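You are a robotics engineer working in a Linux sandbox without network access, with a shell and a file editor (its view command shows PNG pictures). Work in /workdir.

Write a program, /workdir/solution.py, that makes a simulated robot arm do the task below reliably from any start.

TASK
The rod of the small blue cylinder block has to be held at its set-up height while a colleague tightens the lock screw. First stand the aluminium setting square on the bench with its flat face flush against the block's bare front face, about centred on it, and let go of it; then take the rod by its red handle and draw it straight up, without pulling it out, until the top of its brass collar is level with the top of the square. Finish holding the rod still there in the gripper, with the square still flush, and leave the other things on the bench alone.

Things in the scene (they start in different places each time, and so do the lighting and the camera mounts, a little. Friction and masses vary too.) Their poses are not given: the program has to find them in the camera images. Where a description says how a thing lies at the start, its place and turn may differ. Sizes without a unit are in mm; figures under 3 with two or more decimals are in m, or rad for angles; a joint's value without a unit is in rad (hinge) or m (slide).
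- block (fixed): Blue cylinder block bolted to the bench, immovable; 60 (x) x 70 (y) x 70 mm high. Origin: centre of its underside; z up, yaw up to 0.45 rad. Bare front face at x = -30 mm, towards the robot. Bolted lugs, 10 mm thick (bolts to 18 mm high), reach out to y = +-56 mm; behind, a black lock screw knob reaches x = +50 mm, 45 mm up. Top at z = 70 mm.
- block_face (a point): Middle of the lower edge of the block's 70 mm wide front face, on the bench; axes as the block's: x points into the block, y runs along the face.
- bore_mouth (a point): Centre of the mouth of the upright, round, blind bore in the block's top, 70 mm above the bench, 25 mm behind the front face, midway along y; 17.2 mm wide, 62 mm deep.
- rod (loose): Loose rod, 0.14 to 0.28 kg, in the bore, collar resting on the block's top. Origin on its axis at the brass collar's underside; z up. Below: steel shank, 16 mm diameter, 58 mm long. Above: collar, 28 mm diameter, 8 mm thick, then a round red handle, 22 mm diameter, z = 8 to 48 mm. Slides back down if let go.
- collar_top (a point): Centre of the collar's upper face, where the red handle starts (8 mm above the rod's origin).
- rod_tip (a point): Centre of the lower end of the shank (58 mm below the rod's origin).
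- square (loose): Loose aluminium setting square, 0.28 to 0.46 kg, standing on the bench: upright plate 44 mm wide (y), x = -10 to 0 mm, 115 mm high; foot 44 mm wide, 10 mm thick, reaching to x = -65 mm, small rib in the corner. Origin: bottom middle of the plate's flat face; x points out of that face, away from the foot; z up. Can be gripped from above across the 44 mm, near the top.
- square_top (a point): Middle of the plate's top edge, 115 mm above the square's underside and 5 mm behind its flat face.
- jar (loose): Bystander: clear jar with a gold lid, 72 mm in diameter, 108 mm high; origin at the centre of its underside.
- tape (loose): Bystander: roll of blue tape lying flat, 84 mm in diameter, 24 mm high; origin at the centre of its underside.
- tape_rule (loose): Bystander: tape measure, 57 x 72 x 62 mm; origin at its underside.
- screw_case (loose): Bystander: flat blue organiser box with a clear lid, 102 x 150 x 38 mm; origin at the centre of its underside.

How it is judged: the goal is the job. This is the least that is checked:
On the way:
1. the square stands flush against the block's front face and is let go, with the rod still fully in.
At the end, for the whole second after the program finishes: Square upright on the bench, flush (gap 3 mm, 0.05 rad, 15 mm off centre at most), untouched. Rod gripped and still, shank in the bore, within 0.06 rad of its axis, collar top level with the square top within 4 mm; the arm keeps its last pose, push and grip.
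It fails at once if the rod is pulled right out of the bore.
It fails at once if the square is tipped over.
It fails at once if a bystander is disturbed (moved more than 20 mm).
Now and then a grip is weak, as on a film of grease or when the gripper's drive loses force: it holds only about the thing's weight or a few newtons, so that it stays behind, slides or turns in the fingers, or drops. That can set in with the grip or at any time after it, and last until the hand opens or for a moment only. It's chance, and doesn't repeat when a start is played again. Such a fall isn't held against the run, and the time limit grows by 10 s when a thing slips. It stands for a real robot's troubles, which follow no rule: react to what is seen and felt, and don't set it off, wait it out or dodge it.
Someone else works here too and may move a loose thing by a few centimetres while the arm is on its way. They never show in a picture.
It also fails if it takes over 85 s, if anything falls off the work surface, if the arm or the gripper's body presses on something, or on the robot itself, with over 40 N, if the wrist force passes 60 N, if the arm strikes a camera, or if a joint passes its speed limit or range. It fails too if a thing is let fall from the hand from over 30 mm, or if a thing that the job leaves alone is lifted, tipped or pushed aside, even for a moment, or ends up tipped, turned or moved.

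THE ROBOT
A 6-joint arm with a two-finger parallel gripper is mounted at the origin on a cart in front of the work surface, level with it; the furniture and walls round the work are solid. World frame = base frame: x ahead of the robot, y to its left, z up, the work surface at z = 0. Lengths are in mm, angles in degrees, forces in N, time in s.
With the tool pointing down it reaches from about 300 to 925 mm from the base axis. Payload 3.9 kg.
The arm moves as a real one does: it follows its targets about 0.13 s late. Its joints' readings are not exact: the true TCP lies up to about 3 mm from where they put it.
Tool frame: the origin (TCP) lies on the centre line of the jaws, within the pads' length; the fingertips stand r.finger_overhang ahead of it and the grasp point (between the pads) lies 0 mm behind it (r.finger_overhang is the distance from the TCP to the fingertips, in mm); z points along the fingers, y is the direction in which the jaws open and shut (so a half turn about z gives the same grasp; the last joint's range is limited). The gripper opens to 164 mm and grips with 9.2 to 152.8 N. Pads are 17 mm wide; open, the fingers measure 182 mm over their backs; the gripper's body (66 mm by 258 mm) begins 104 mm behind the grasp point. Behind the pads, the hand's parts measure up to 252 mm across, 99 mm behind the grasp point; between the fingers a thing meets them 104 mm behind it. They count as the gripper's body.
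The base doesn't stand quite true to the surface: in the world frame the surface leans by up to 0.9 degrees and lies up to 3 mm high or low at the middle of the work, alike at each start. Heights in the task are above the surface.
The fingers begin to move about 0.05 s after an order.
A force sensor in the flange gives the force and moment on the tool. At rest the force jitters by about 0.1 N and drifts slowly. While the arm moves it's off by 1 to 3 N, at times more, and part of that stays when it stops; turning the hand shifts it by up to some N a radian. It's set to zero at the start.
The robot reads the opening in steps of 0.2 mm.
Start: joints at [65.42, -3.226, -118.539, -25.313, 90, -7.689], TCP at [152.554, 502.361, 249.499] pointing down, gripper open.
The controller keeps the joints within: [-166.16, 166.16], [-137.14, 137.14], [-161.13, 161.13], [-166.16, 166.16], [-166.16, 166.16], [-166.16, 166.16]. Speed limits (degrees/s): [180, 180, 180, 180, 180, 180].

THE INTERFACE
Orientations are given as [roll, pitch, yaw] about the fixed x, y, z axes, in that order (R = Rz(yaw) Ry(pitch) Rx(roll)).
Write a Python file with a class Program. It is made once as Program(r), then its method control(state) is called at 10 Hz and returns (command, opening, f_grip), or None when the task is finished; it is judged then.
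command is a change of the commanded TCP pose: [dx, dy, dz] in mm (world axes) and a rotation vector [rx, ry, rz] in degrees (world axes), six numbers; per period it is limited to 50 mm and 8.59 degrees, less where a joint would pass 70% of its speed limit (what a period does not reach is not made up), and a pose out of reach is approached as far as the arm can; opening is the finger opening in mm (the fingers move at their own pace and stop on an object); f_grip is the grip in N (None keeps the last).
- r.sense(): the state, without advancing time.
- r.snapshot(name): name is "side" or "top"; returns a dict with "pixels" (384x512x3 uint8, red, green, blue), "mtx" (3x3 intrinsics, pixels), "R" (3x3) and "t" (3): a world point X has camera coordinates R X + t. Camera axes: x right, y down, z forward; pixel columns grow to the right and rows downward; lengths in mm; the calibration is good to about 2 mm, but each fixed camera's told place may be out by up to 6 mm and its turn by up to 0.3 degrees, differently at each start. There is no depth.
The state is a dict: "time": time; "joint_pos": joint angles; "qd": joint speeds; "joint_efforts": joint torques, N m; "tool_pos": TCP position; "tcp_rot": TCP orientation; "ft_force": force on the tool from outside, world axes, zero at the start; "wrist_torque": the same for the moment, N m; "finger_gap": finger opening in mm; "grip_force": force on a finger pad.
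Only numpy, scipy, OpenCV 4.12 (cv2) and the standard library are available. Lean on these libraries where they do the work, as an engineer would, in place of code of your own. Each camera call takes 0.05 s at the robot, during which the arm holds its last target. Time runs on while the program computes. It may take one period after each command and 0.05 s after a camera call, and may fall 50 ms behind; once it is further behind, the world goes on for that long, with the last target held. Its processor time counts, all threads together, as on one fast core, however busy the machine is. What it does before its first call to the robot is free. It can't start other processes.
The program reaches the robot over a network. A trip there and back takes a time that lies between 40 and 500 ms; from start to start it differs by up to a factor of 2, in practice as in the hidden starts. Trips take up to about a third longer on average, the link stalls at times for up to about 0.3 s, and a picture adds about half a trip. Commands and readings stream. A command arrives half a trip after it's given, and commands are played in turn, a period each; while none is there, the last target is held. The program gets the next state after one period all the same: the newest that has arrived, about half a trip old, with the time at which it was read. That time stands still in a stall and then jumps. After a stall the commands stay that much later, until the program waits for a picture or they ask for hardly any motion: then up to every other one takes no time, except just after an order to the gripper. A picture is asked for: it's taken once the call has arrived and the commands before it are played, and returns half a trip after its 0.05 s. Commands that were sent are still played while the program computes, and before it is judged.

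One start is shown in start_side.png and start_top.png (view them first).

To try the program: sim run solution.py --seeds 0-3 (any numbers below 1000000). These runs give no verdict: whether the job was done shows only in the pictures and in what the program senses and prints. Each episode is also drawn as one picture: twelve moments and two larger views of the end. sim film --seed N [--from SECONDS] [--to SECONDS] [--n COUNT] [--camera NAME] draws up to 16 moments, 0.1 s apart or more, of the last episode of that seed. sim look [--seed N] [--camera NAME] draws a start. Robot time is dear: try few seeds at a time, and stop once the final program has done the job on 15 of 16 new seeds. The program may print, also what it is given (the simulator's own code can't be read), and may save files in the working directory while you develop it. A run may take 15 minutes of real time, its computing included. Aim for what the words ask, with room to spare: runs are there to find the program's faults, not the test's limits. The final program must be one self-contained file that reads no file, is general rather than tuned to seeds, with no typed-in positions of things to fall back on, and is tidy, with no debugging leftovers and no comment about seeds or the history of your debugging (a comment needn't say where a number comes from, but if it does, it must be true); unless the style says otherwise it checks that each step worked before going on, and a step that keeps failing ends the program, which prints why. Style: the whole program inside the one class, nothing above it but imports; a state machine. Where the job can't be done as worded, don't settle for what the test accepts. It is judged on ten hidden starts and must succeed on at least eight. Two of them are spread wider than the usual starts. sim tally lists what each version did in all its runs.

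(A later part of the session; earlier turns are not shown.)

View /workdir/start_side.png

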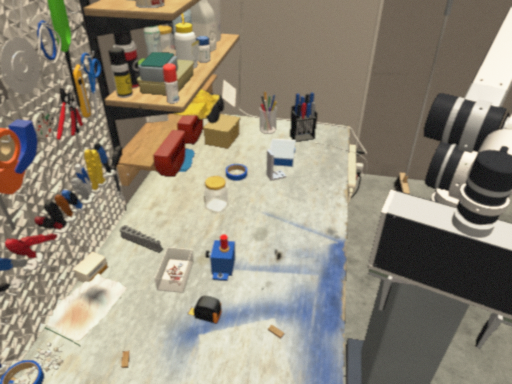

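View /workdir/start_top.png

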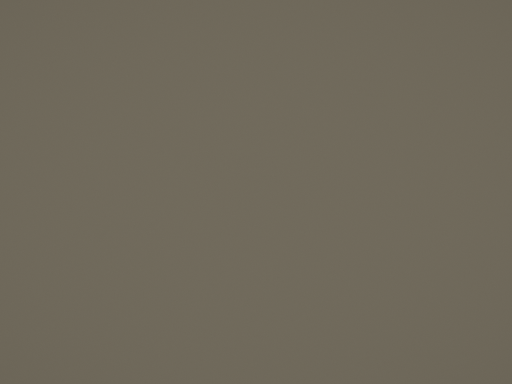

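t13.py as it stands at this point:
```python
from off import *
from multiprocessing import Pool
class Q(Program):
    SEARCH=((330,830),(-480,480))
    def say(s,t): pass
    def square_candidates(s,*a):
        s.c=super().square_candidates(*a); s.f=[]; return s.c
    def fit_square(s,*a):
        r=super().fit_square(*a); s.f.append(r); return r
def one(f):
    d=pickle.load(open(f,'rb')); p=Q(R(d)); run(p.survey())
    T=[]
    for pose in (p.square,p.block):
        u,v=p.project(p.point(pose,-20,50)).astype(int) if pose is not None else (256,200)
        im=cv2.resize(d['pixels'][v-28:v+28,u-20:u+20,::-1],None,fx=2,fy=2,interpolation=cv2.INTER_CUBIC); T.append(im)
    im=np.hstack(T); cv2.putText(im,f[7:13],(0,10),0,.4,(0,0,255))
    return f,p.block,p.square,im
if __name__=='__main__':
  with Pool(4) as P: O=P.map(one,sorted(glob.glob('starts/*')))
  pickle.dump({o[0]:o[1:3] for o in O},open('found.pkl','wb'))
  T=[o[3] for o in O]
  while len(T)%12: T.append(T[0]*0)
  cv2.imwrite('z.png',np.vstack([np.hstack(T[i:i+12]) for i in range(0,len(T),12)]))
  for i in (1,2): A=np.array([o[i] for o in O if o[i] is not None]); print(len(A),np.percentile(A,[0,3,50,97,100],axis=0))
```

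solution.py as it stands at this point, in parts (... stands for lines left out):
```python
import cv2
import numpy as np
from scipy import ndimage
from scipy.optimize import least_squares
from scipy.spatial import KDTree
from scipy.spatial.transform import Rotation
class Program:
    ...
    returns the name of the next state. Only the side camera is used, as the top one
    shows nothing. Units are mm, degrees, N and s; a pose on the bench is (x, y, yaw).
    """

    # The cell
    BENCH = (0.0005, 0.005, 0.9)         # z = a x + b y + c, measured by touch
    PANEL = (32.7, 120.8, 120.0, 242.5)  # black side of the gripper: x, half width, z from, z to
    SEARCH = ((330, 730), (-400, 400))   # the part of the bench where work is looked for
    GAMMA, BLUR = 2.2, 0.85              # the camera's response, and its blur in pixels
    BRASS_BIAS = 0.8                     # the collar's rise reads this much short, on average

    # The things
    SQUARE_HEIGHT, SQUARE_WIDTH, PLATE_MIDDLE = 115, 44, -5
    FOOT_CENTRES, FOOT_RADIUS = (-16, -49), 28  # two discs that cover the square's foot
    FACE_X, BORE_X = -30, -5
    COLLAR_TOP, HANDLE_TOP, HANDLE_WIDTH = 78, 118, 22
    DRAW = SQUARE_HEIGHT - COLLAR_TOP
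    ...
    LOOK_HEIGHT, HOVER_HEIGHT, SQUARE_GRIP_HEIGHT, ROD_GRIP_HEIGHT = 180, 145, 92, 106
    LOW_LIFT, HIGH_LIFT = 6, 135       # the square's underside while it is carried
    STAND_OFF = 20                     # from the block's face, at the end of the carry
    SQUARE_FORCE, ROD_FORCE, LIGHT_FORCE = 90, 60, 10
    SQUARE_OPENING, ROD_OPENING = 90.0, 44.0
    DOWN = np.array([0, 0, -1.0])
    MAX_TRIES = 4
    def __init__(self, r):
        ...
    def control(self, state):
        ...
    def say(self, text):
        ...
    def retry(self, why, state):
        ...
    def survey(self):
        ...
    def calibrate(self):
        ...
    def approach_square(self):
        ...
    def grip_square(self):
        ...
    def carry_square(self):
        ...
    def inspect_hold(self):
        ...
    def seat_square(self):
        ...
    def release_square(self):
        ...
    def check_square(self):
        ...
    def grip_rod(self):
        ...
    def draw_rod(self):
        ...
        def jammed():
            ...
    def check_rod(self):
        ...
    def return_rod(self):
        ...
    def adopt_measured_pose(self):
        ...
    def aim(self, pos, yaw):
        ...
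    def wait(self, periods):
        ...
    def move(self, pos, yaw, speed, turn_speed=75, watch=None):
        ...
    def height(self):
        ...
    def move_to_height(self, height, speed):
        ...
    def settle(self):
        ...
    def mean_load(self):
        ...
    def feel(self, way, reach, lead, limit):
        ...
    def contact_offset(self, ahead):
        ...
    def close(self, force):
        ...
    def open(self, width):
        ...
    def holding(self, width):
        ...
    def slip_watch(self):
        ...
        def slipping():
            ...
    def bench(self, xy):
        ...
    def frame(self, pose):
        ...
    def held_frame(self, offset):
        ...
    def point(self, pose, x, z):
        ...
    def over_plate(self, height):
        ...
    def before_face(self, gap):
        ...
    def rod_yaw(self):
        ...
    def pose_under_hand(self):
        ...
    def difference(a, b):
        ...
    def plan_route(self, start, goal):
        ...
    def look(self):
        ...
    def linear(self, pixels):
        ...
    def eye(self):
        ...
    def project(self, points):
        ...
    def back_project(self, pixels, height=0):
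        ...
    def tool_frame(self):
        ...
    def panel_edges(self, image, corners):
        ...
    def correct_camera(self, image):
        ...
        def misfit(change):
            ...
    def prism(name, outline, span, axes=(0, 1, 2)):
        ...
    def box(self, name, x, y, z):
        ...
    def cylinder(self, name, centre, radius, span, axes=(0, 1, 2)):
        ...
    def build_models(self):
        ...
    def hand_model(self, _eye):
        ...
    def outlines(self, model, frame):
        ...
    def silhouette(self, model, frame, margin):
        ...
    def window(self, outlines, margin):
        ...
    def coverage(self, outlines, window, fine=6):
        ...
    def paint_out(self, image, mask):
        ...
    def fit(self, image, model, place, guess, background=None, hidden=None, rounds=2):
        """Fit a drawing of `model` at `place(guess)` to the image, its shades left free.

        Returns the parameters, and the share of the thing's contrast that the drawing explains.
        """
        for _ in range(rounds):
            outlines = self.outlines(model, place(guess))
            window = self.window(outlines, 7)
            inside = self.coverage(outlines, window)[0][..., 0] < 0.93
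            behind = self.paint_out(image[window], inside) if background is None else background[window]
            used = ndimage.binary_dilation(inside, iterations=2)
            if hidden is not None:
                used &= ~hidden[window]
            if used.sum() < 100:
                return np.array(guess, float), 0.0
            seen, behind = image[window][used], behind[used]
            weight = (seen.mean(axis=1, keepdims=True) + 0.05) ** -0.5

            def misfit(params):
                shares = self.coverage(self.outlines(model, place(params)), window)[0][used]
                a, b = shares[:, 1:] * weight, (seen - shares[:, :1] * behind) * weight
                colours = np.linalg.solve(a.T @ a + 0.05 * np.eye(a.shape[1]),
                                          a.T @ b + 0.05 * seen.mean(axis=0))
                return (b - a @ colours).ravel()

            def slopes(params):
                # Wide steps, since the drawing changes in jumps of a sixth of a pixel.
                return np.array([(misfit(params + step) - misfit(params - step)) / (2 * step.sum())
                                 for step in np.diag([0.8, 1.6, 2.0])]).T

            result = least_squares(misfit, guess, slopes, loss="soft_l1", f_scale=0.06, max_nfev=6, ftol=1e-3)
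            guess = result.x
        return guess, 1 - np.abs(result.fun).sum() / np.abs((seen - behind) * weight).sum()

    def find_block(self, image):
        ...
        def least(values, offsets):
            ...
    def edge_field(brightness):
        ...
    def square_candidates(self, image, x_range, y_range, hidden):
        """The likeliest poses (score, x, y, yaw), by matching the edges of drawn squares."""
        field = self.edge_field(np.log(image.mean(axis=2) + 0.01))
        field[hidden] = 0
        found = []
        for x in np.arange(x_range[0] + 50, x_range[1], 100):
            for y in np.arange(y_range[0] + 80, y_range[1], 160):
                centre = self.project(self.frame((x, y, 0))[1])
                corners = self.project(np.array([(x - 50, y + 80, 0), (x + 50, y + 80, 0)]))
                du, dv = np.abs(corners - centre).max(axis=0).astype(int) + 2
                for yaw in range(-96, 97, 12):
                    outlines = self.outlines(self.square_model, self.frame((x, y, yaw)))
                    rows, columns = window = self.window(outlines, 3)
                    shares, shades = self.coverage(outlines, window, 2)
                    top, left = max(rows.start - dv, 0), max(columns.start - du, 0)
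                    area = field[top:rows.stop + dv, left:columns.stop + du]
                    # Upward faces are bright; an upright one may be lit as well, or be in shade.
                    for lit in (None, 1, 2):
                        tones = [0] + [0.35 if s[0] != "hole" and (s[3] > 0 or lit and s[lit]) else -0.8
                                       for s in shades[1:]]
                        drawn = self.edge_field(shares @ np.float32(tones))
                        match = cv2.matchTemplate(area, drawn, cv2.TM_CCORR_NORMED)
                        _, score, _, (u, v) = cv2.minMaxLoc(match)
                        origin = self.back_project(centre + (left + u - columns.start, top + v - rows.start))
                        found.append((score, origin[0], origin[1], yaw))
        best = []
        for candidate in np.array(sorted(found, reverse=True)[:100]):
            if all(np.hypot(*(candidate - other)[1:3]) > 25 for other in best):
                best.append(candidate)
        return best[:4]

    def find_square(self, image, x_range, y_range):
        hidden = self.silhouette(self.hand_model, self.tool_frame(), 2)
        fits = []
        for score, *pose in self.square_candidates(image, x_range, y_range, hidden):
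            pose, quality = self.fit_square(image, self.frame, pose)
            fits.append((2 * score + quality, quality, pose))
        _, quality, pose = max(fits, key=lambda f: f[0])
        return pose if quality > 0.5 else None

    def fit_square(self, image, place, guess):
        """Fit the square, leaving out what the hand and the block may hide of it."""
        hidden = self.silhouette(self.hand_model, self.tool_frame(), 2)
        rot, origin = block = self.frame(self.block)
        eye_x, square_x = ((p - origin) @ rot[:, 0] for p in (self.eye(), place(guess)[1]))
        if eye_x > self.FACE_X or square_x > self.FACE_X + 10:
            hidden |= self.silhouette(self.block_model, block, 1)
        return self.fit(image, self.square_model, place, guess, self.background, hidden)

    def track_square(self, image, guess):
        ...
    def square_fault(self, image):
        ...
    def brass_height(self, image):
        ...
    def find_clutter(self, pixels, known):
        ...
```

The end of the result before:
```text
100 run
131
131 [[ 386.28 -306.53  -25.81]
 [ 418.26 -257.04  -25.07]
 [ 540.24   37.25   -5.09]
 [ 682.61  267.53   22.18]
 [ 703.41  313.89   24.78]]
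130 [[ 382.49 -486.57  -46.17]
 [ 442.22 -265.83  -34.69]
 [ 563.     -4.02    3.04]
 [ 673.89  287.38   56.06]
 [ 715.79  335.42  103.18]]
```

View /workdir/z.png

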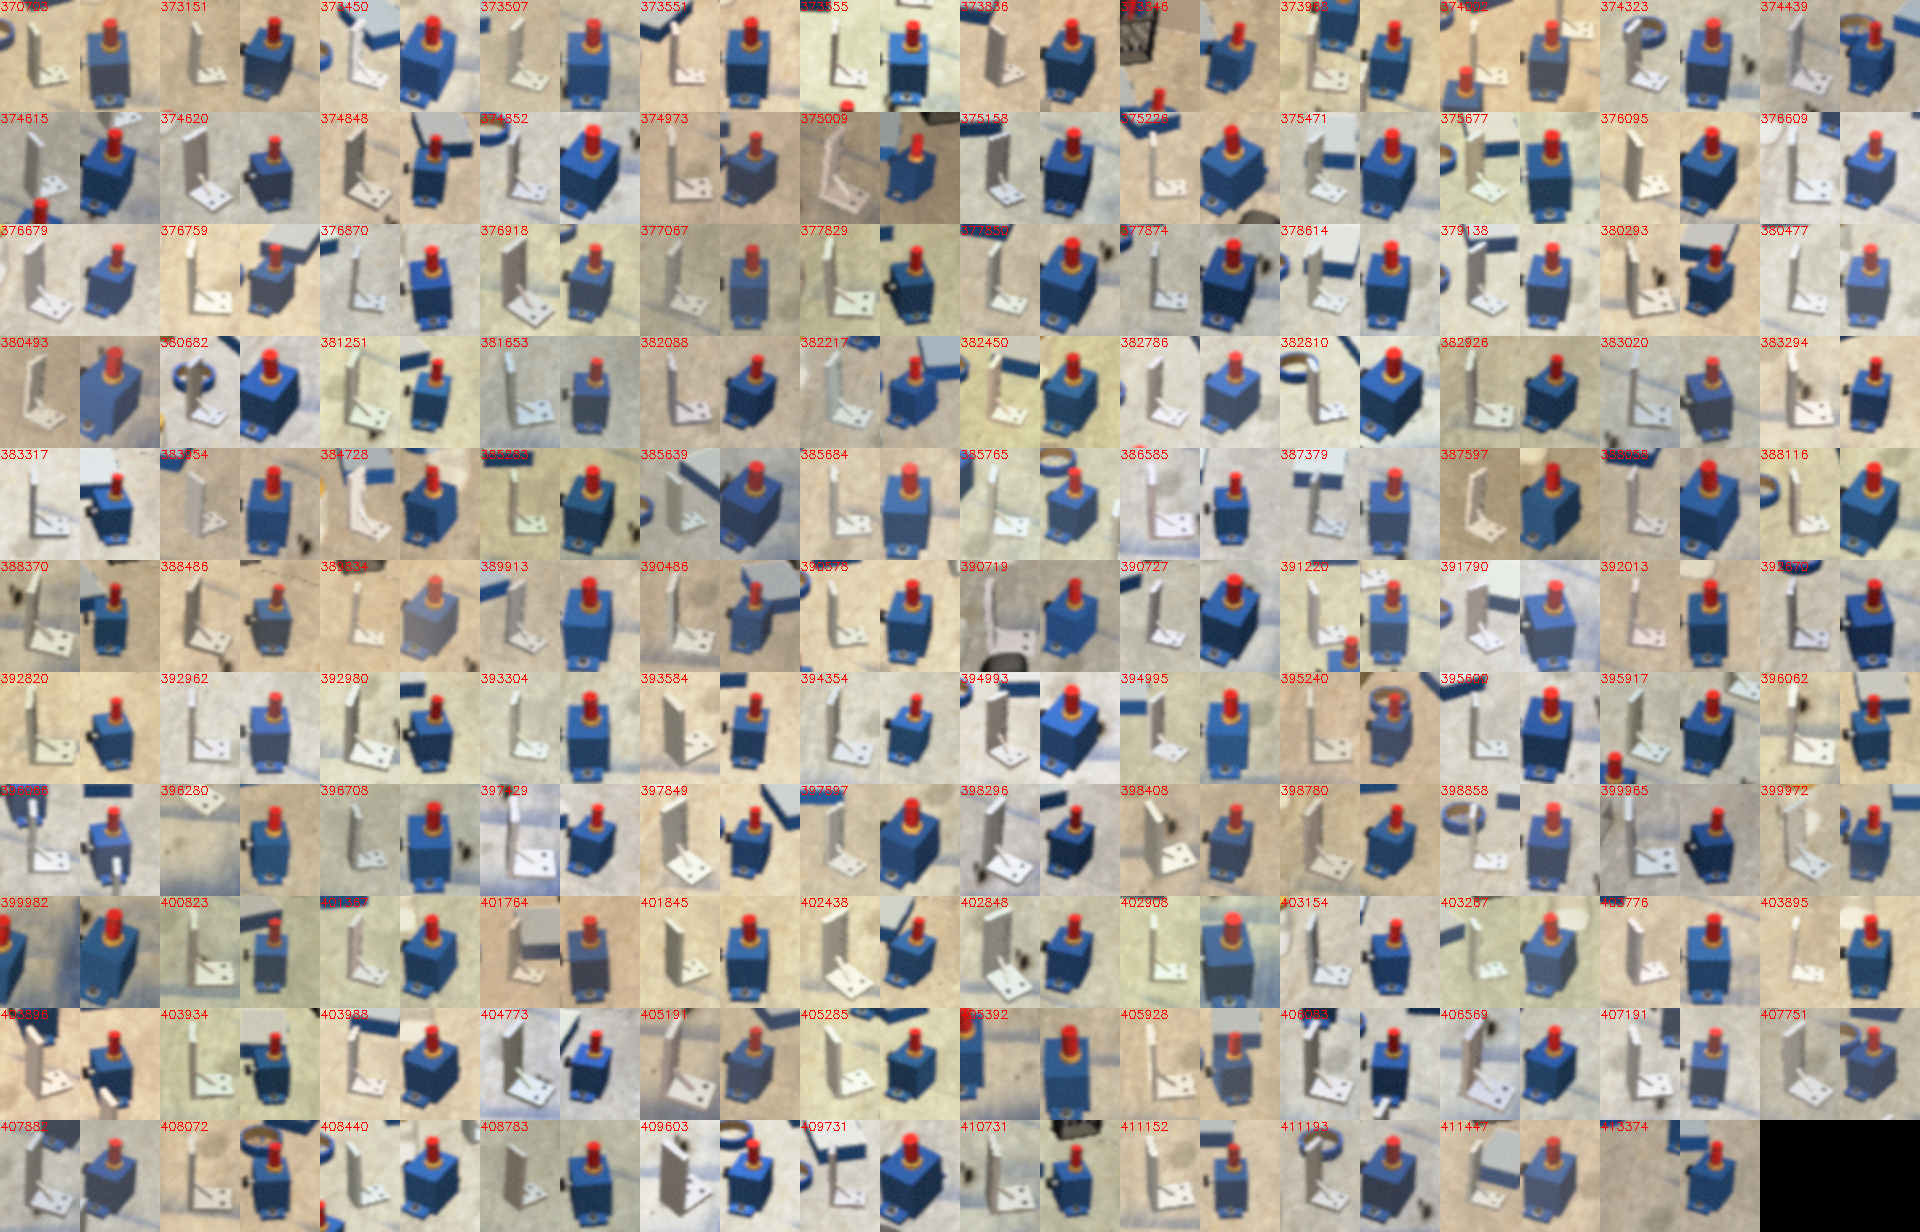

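```bash
cd /workdir; cat > t14.py <<'E'
from t13 import *
T=[]
for k in sys.argv[1:]:
    d=pickle.load(open('starts/%s.pkl'%k,'rb')); p=Q(R(d)); run(p.survey()); print(k,np.c_[np.array(p.c),[f[1] for f in p.f]])
    T.append(cv2.resize(d['pixels'][110:330,170:350,::-1],None,fx=3.5,fy=3.5,interpolation=cv2.INTER_CUBIC))
cv2.imwrite('z.png',np.vstack([np.hstack(T[:3]),np.hstack(T[3:])]))
E
python3 t14.py 373846 396280 399982 405392 413374 401764
```

View /workdir/z.png

```text
373846 [[   0.42  454.91  338.5    96.      0.32]
 [   0.42  403.64 -480.75   96.      0.84]
 [   0.42  685.63  136.51    0.      0.77]
 [   0.41  640.01   43.77   96.      0.78]]
396280 [[   0.5   452.47  327.99   96.      0.5 ]
 [   0.47  770.07 -490.91   96.      0.55]
 [   0.46  753.26 -414.53   96.      0.47]
 [   0.46  722.71 -157.31   36.      0.3 ]]
399982 [[   0.47  766.29 -453.15   96.      0.54]
 [   0.47  773.25 -478.99   96.      0.56]
 [   0.44  381.66  258.59   96.      0.72]
 [   0.42  561.26  -71.59   36.      0.74]]
405392 [[   0.49  515.88  347.41   96.      0.79]
 [   0.48  654.05 -184.02    0.      0.73]
 [   0.42  572.    338.13   96.      0.  ]
 [   0.39  407.82 -491.85   96.      0.84]]
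413374 [[   0.46  454.4   342.53   96.      0.42]
 [   0.45  761.7  -422.18   96.      0.39]
 [   0.44  766.91 -454.18   96.      0.38]
 [   0.43  735.62 -174.36   12.      0.27]]
401764 [[   0.56  605.44 -276.38  -12.      0.81]
 [   0.51  666.87  144.39   96.      0.  ]
 [   0.51  458.46  331.71   96.      0.4 ]
 [   0.43  624.02 -231.08   96.      0.75]]
```

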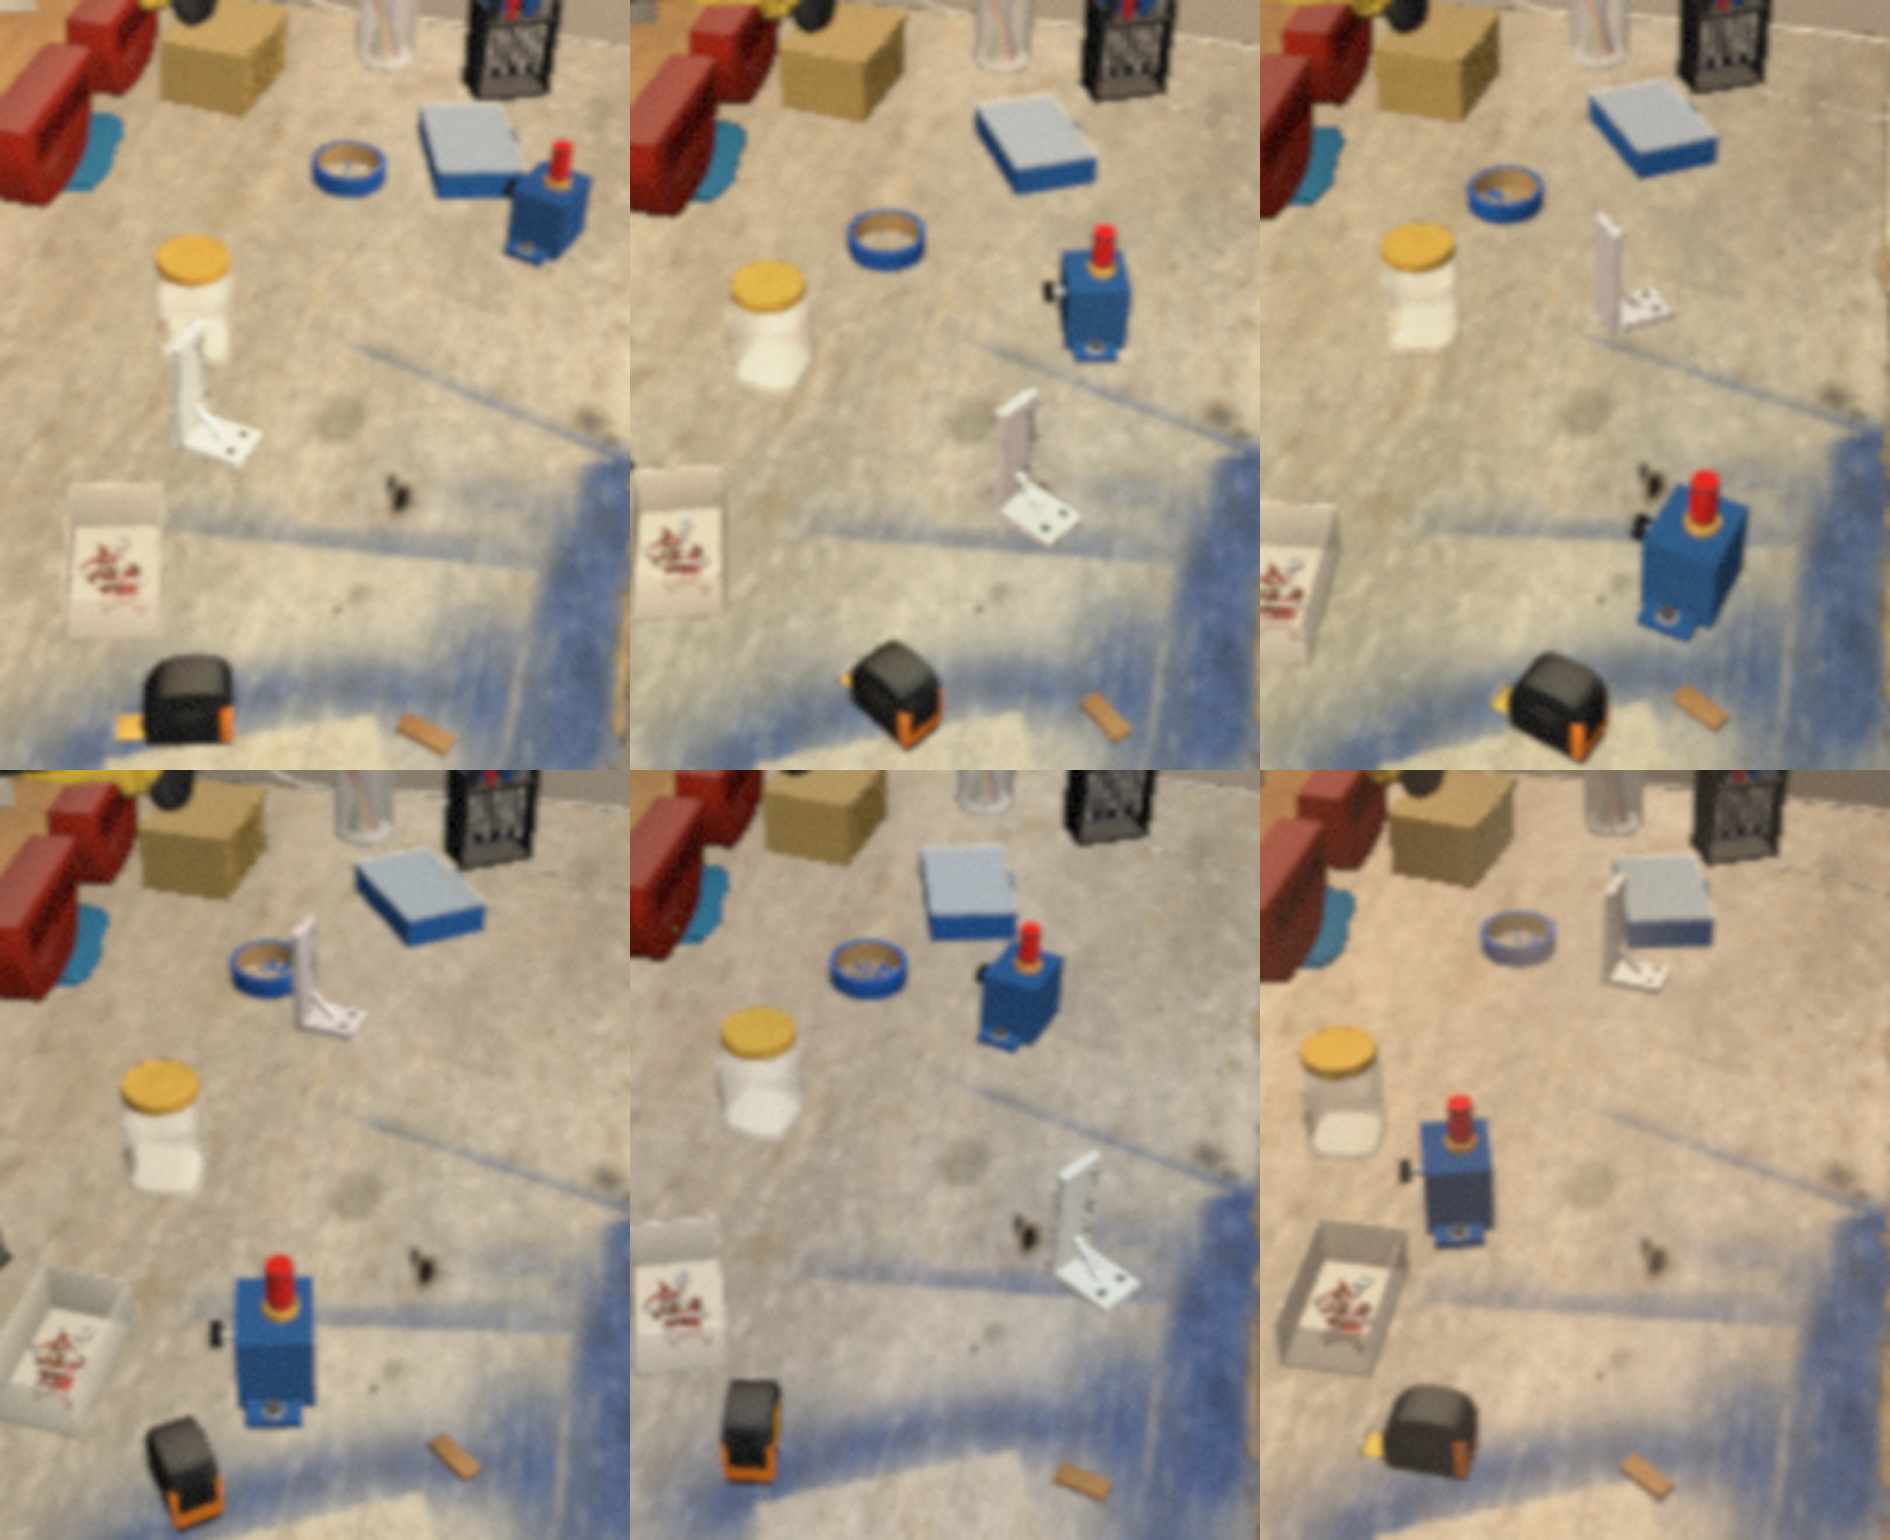

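```bash
cd /workdir; python3 - <<'E'
t=open('solution.py').read()
def rep(a,b):
    global t
    assert a in t,a
    t=t.replace(a,b)
rep("SEARCH = ((330, 730), (-400, 400))","SEARCH = ((330, 830), (-400, 400))")
rep("range(-96, 97, 12)","range(-78, 79, 12)")
rep("""                    # Upward faces are bright; an upright one may be lit as well, or be in shade.
                    for lit in (None, 1, 2):
                        tones = [0] + [0.35 if s[0] != "hole" and (s[3] > 0 or lit and s[lit]) else -0.8
                                       for s in shades[1:]]
""","""                    # Upward faces are bright; upright ones may be darker than the bench, like it or lit.
                    for broad, narrow in ((-0.8, -0.8), (-0.8, 0.35), (0.35, -0.8), (0, -0.3), (0, 0.3)):
                        tones = [0] + [-0.8 if name == "hole" else 0.35 if z > 0 else broad if x else narrow
                                       for name, x, _, z in shades[1:]]
""")
rep("""        return guess, 1 - np.abs(result.fun).sum() / np.abs((seen - behind) * weight).sum()
""","""        contrast = min(np.abs((seen - plain) * weight).sum() for plain in (behind, np.median(seen, axis=0)))
        return guess, 1 - np.abs(result.fun).sum() / contrast
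""")
rep("""        hidden = self.silhouette(self.hand_model, self.tool_frame(), 2)
        fits = []""","""        hidden = self.silhouette(self.hand_model, self.tool_frame(), 2)
        hidden |= self.silhouette(self.block_model, self.frame(self.block), 2)
        fits = []""")
open('solution.py','w').write(t)
E
cat > t15.py <<'E'
from t13 import *
from scipy import ndimage
def one(f):
    d=pickle.load(open(f,'rb')); p=Q(R(d)); t=time.time(); run(p.survey()); t=time.time()-t; im=p.first_image; out=[]
    for c,(q,k) in zip(p.c,p.f):
        o=p.outlines(p.square_model,p.frame(q)); w=p.window(o,3); S,N=p.coverage(o,w); I=im[w]
        ring=np.median(im[p.window(o,15)],axis=(0,1)); top=S[...,N.index(('square',0,0,1))]
        col=np.median(I[top>.6*top.max()],axis=0)/ring
        out.append(np.r_[c[0],k,q,col.mean(),np.ptp(np.log(col))])
    return f,np.array(out),t
with Pool(4) as P: O=P.map(one,sorted(glob.glob('starts/*')))
pickle.dump(O,open('cands.pkl','wb'))
F=pickle.load(open('found.pkl','rb')); TT=[];FF=[]
for f,o,t in O:
    s=2*o[:,0]+o[:,1]; b=s.argmax(); same=np.hypot(*(o[:,2:4]-o[b,2:4]).T)<45
    TT.append(o[b]); FF+=list(o[~same]); m=s[b]-s[~same].max() if (~same).any() else 9
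    if F[f][1] is None or np.hypot(*(F[f][1]-o[b,2:5])[:2])>3 or m<.4: print(f,round(m,2),F[f][1]); print(o)
print(np.percentile(TT,[0,2,50,98,100],axis=0)); print(np.percentile(FF,[0,2,50,90,98,100],axis=0),np.mean([o[2] for o in O]))
E
OMP_NUM_THREADS=1 python3 t15.py
```

```text
starts/373846.pkl 0.07 [ 402.73 -486.57  103.18]
[[   0.45    0.51  679.27  133.92   15.22    1.67    0.38]
 [   0.39    0.45  549.98 -429.03  -57.91    1.23    0.47]
 [   0.37    0.45  665.59 -295.61   11.57    0.45    1.85]
 [   0.37    0.59  309.49  178.72   83.28    1.09    0.18]]
starts/374323.pkl 0.33 [ 661.42 -101.74  -12.43]
[[   0.52    0.83  661.44 -102.05  -13.23    1.49    0.39]
 [   0.41    0.24  731.18  -84.41  -98.38    1.3     0.21]
 [   0.4     0.15  821.38 -166.31   18.9     0.83    1.49]
 [   0.39    0.77  692.91 -491.74  -71.39    1.17    0.05]]
starts/374439.pkl 0.4 [523.94  69.32 -10.89]
[[   0.47    0.3   755.06 -427.15  -73.71    1.23    0.13]
 [   0.46    0.82  523.94   69.25  -10.76    1.51    0.27]
 [   0.41    0.53  760.14 -499.19  102.65    0.92    0.51]
 [   0.38    0.32  527.11   35.3    19.45    0.99    0.02]]
starts/377874.pkl 0.61 [ 566.87 -113.39   10.86]
[[   0.69    0.85  567.06 -117.24    4.39    1.43    0.31]
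 [   0.46    0.7   683.56 -504.72  -78.29    1.58    0.27]
 [   0.43    0.51  557.47  -87.81   26.34    1.09    0.2 ]
 [   0.42    0.49  709.64 -274.22   13.53    0.42    1.09]]
starts/378614.pkl 0.23 [ 618.65 -184.27  -11.89]
[[   0.47    0.8   618.58 -183.94  -10.78    1.28    0.26]
 [   0.39    0.03  751.87 -393.59  -75.37    1.13    0.14]
 [   0.37    0.44  759.07 -484.85   58.58    1.59    0.62]
 [   0.36    0.79  401.48 -504.85   89.98    0.91    0.15]]
starts/380682.pkl 0.2 [ 674.04 -190.81  -15.3 ]
[[   0.5     0.8   674.02 -191.14  -15.61    1.24    0.25]
 [   0.41    0.38  657.94 -209.12  -63.      1.25    0.26]
 [   0.39    0.47  759.54 -491.32   63.08    1.85    0.68]
 [   0.38    0.83  723.35 -514.03  -70.53    1.57    0.36]]
starts/382217.pkl 0.28 [641.4   44.92 -12.78]
[[   0.57    0.7   641.38   44.95  -12.7     1.63    0.37]
 [   0.38    0.59  546.99 -497.61   70.48    0.25    0.11]
 [   0.38    0.27  624.56   24.87  -66.21    1.54    0.34]
 [   0.37    0.82  398.24 -491.63   89.45    0.85    0.09]]
starts/384728.pkl 0.17 [ 572.03 -132.98  -21.37]
[[   0.5     0.76  571.54 -133.32  -22.59    1.71    0.3 ]
 [   0.39    0.31  532.69 -160.65   84.41    1.12    0.6 ]
 [   0.38    0.82  407.48 -504.36   80.43    0.94    0.03]
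 [   0.36    0.58  638.51  -37.78  -79.57    0.36    2.84]]
starts/385765.pkl 0.34 [532.11  29.27   2.86]
[[   0.54    0.8   532.09   29.55    3.32    1.51    0.33]
 [   0.42    0.44  747.41 -433.67  -78.29    1.06    0.09]
 [   0.37    0.82  394.98 -499.07   89.75    1.      0.1 ]
 [   0.37    0.34  723.55 -203.84   28.39    0.88    0.19]]
starts/390719.pkl 0.34 [663.23 258.42   7.95]
[[   0.54    0.54  663.24  258.38    7.82    1.61    0.18]
 [   0.42    0.38  762.51 -438.45  -77.62    0.98    0.03]
 [   0.41    0.47  692.02 -513.79   77.18    1.12    0.06]
 [   0.39    0.35  773.27 -479.05  -39.73    1.05    0.04]]
starts/394995.pkl 0.39 [ 583.92 -243.85  -24.45]
[[   0.54    0.84  583.97 -243.76  -24.2     1.55    0.41]
 [   0.45    0.59  753.77 -472.31  105.85    1.01    0.69]
 [   0.44    0.47  756.34 -435.92  -44.98    1.11    0.13]
 [   0.41    0.7   706.76 -476.38  -81.13    1.42    0.55]]
starts/396066.pkl 0.35 [486.23  42.99   8.11]
[[   0.56    0.77  486.35   42.71    7.64    1.49    0.19]
 [   0.39    0.39  479.44   68.04   19.35    1.06    0.03]
 [   0.38    0.47  756.85 -473.78   74.54    1.62    0.67]
 [   0.37    0.81  400.49 -494.26   92.78    0.87    0.03]]
starts/396280.pkl 0.31 [456.64 317.47  95.95]
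[[   0.45    0.46  727.77 -155.53   15.73    0.47    1.71]
 [   0.45    0.77  506.35  156.41  -31.52    1.64    0.26]
 [   0.45    0.23  732.5  -177.33   15.73    0.88    0.09]
 [   0.42    0.28  728.07 -187.61  -56.73    0.38    2.29]]
starts/397429.pkl 0.33 [465.72 293.13  10.26]
[[   0.54    0.86  465.72  293.07   10.14    1.8     0.02]
 [   0.4     0.8   409.01 -505.08   92.47    0.95    0.09]
 [   0.39    0.44  761.78 -443.34  -78.25    1.14    0.22]
 [   0.39    0.76  465.65  292.61    9.69    1.8     0.02]]
starts/398780.pkl 0.28 [652.63 179.25 -13.34]
[[   0.53    0.84  652.6   179.35  -13.19    1.4     0.29]
 [   0.4     0.42  757.55 -442.7   -77.43    1.01    0.04]
 [   0.39    0.83  404.51 -509.87   94.82    1.08    0.15]
 [   0.39    0.42  318.99  376.91   57.64    1.      0.42]]
starts/398858.pkl 0.05 [ 647.29 -133.03    9.37]
[[   0.43    0.73  647.24 -133.17    9.29    1.48    0.29]
 [   0.42    0.47  750.6  -469.97  -83.01    1.1     0.15]
 [   0.37    0.08  735.37   24.39  -78.13    1.39    0.23]
 [   0.36    0.81  396.22 -514.43   92.32    0.93    0.08]]
starts/399982.pkl 0.49 [382.49 257.31  90.73]
[[   0.55    0.74  563.04  -75.95   32.89    1.54    0.31]
 [   0.43    0.48  768.66 -463.97  -75.33    1.08    0.11]
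 [   0.37    0.55  326.69  371.53   59.36    0.82    0.1 ]
 [   0.37    0.43  727.76 -244.16   13.09    0.37    2.88]]
starts/401764.pkl 0.32 [ 605.78 -273.25   -9.47]
[[   0.57    0.81  605.86 -273.38   -9.41    1.44    0.24]
 [   0.43    0.77  631.69 -236.23  -72.04    1.      0.01]
 [   0.39    0.16  782.74   18.79 -105.96    1.36    0.29]
 [   0.37    0.79  416.19 -502.65   83.97    0.74    0.14]]
starts/403267.pkl 0.31 [ 496.01 -255.2    22.23]
[[   0.56    0.78  496.04 -255.42   21.79    1.66    0.41]
 [   0.42    0.78  495.97 -255.31   22.09    1.65    0.42]
 [   0.41    0.51  762.74 -480.37  105.86    0.99    0.3 ]
 [   0.4     0.78  399.11 -515.74   91.95    0.93    0.12]]
starts/403895.pkl 0.31 [ 406.8  -244.79   -4.08]
[[   0.59    0.77  406.8  -244.95   -4.32    1.67    0.45]
 [   0.46    0.43  759.44 -419.2   -71.99    1.2     0.21]
 [   0.42    0.79  403.82 -506.3   -83.95    1.14    0.01]
 [   0.41    0.55  762.94 -471.99  101.37    1.      0.26]]
starts/405392.pkl 0.21 [517.65 335.42  97.19]
[[   0.53    0.73  650.11 -193.1   -11.88    1.55    0.28]
 [   0.37    0.83  405.57 -497.75   94.8     0.99    0.14]
 [   0.36    0.54  745.2   167.93   87.35    1.05    0.05]
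 [   0.36    0.52  557.01 -517.65   65.72    0.05    0.15]]
starts/413374.pkl 0.43 None
[[   0.51    0.74  449.57  182.88  -34.37    1.9     0.21]
 [   0.43    0.46  738.   -169.     13.64    0.54    1.32]
 [   0.38    0.41  763.95 -455.4    85.13    1.29    0.25]
 [   0.38    0.36  764.17 -458.21   87.54    0.93    0.51]]
[[   0.42    0.51  406.8  -282.64  -46.22    1.11    0.02]
 [   0.45    0.72  443.46 -268.21  -39.01    1.15    0.12]
 [   0.63    0.84  564.45  -18.4     2.92    1.47    0.3 ]
 [   0.74    0.92  677.96  277.69   44.64    1.89    0.45]
 [   0.76    0.93  715.95  298.11   50.88    1.98    0.47]]
[[   0.35   -0.95  309.49 -543.39 -124.12    0.05    0.01]
 [   0.36   -0.22  322.84 -520.09 -108.54    0.29    0.01]
 [   0.39    0.47  735.08 -449.16   12.41    1.07    0.19]
 [   0.42    0.8   764.53    1.83   92.68    1.48    1.03]
 [   0.45    0.82  786.21  178.07  105.49    1.77    2.26]
 [   0.5     0.83  836.61  461.68  111.33    2.25    2.88]] 3.812342099561036
```

```bash
cd /workdir; python3 - <<'E'
t=open('solution.py').read()
def rep(a,b):
    global t
    assert a in t,a
    t=t.replace(a,b)
a=t.index("        best = []\n"); b=t.index("    def fit_square")
t=t[:a]+'''        best = []
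        for score, *pose in sorted(found, reverse=True)[:150]:
            pose = np.array(pose)
            distinct = all(max(self.difference(pose, other)) > 20 for _, other in best)
            if distinct and len(best) < 5 and self.plausible(image, pose):
                best.append((score, pose))
        return best

    def plausible(self, image, pose):
        """Whether a square at `pose` is in the work area, its foot grey and brighter than the bench."""
        if not all(low - 20 < value < high + 20 for value, (low, high) in zip(pose, self.SEARCH)):
            return False
        rot, origin = self.frame(pose)
        foot = self.project(np.mgrid[-58:-15:7, -15:16:6, 10:11].reshape(3, -1).T @ rot.T + origin)
        rows, columns = np.clip(np.round(foot[:, ::-1]).astype(int), 0, np.array(image.shape[:2]) - 1).T
        around = np.median(image[self.window([(None, foot)], 22)], axis=(0, 1))
        tone = np.percentile(image[rows, columns], 70, axis=0) / around
        return tone.mean() > 1.05 and tone.max() < 2 * tone.min()

    def find_square(self, image, x_range, y_range):
        """The square's pose, by fitting the likeliest candidates; None if none of them fits."""
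        hidden = self.silhouette(self.hand_model, self.tool_frame(), 2)
        hidden |= self.silhouette(self.block_model, self.frame(self.block), 2)
        best, best_score = None, 0
        for score, guess in self.square_candidates(image, x_range, y_range, hidden):
            pose, quality = self.fit_square(image, self.frame, guess)
            if quality > 0.5 and 2 * score + quality > best_score and self.plausible(image, pose):
                best, best_score = pose, 2 * score + quality
        return best

'''+t[b:]
rep("The likeliest poses (score, x, y, yaw)","The likeliest places as (score, pose)")
open('solution.py','w').write(t)
t=open('t15.py').read()
t=t.replace("out.append(np.r_[c[0],k,q,col.mean(),np.ptp(np.log(col))])","out.append(np.r_[c[0],k if k>.5 and p.plausible(im,q) else -1,q,col.mean(),np.ptp(np.log(col))])").replace("m<.4","m<.3").replace("FF+=list(o[~same])","FF+=list(o[~same&(o[:,1]>0)])")
open('t15.py','w').write(t)
E
sed -i '/SEARCH=/d' t13.py; OMP_NUM_THREADS=1 python3 t15.py; OMP_NUM_THREADS=1 python3 t13.py
```

View /workdir/z.png

```text
starts/373846.pkl 2.01 [ 402.73 -486.57  103.18]
[[  0.46   0.77 681.87 129.26 -10.42   1.81   0.42]
 [  0.44   0.51 677.72 132.     7.37   1.7    0.4 ]
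 [  0.34  -1.   314.05  23.25 -49.72   0.93   0.09]
 [  0.34  -1.   314.02 370.22  39.41   0.96   0.3 ]
 [  0.33  -1.   688.97  52.84 -66.01   1.11   0.03]]
starts/377874.pkl 9 [ 566.87 -113.39   10.86]
[[   0.67    0.85  567.18 -117.13    4.41    1.43    0.31]
 [   0.44    0.85  567.18 -117.22    4.28    1.43    0.31]
 [   0.43    0.51  557.54  -88.19   26.35    1.09    0.2 ]
 [   0.4     0.85  567.23 -117.14    4.45    1.43    0.31]
 [   0.39   -1.    581.65 -100.57   56.85    1.04    0.08]]
starts/390719.pkl 0.08 [663.23 258.42   7.95]
[[   0.45    0.54  663.32  259.3     9.64    1.61    0.18]
 [   0.36   -1.    732.95   94.74   20.41    2.08    0.25]
 [   0.35    0.67  651.71   85.86   66.47    1.07    0.02]
 [   0.34   -1.    779.75 -448.82   17.51    1.09    0.04]
 [   0.34   -1.    487.14  194.13   17.41    1.      0.07]]
starts/396280.pkl 2.02 [456.64 317.47  95.95]
[[  0.46   0.77 506.24 156.24 -31.88   1.64   0.26]
 [  0.39   0.62 505.57 155.61 -32.87   1.65   0.28]
 [  0.34  -1.   735.52 288.17  67.58   0.92   0.02]
 [  0.33  -1.   768.07   0.67 -76.19   1.77   0.35]
 [  0.31   0.77 506.41 156.48 -31.34   1.65   0.26]]
starts/399982.pkl 2.1 [382.49 257.31  90.73]
[[   0.52    0.74  563.05  -75.89   32.89    1.54    0.31]
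 [   0.34   -1.    321.96  365.17   48.56    1.      0.34]
 [   0.34   -1.    534.54 -159.41  -79.79    1.18    0.07]
 [   0.34    0.68  563.02  -75.5    33.04    1.54    0.31]
 [   0.33   -1.    812.18  244.87    9.43    1.09    0.06]]
starts/405392.pkl 0.55 [517.65 335.42  97.19]
[[   0.54    0.73  650.12 -192.97  -11.71    1.55    0.28]
 [   0.45    0.73  650.09 -193.05  -11.87    1.55    0.28]
 [   0.37    0.7   649.79 -193.05  -11.69    1.55    0.27]
 [   0.36    0.53  745.84  167.59   86.7     1.05    0.04]
 [   0.34   -1.    481.27  200.5    15.65    0.99    0.07]]
starts/413374.pkl 2.1 None
[[   0.55    0.74  449.54  182.87  -34.4     1.9     0.21]
 [   0.38    0.73  449.7   182.98  -34.11    1.9     0.22]
 [   0.38   -1.    676.81 -347.3    15.86    1.28    0.56]
 [   0.37    0.74  449.6   182.75  -34.63    1.9     0.21]
 [   0.36   -1.    763.98 -447.17  102.19    0.9     0.52]]
[[   0.44    0.54  406.89 -283.01  -45.88    1.11    0.02]
 [   0.46    0.72  443.41 -268.23  -39.13    1.16    0.12]
 [   0.63    0.84  564.48  -18.44    1.11    1.47    0.3 ]
 [   0.75    0.92  679.06  277.74   44.44    1.89    0.45]
 [   0.77    0.93  715.91  298.13   51.09    1.98    0.47]]
[[   0.32    0.5   314.53 -417.26  -80.35    0.4     0.  ]
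 [   0.32    0.5   315.71 -416.33  -79.71    0.53    0.  ]
 [   0.36    0.64  631.97  -51.44  -73.46    1.07    0.04]
 [   0.39    0.77  722.48  164.86   69.43    1.14    0.21]
 [   0.4     0.8   794.05  189.18   82.4     1.22    0.64]
 [   0.41    0.8   814.71  198.44   86.7     1.25    0.79]] 3.1998268320360257
131 [[ 386.4  -306.6   -25.8 ]
 [ 418.26 -257.05  -24.84]
 [ 540.25   37.26   -5.08]
 [ 682.59  267.53   22.12]
 [ 703.31  313.88   24.71]]
131 [[ 406.89 -283.01  -45.88]
 [ 447.26 -258.85  -34.79]
 [ 564.48  -18.44    1.11]
 [ 674.39  260.55   43.2 ]
 [ 715.91  298.13   51.09]]
```

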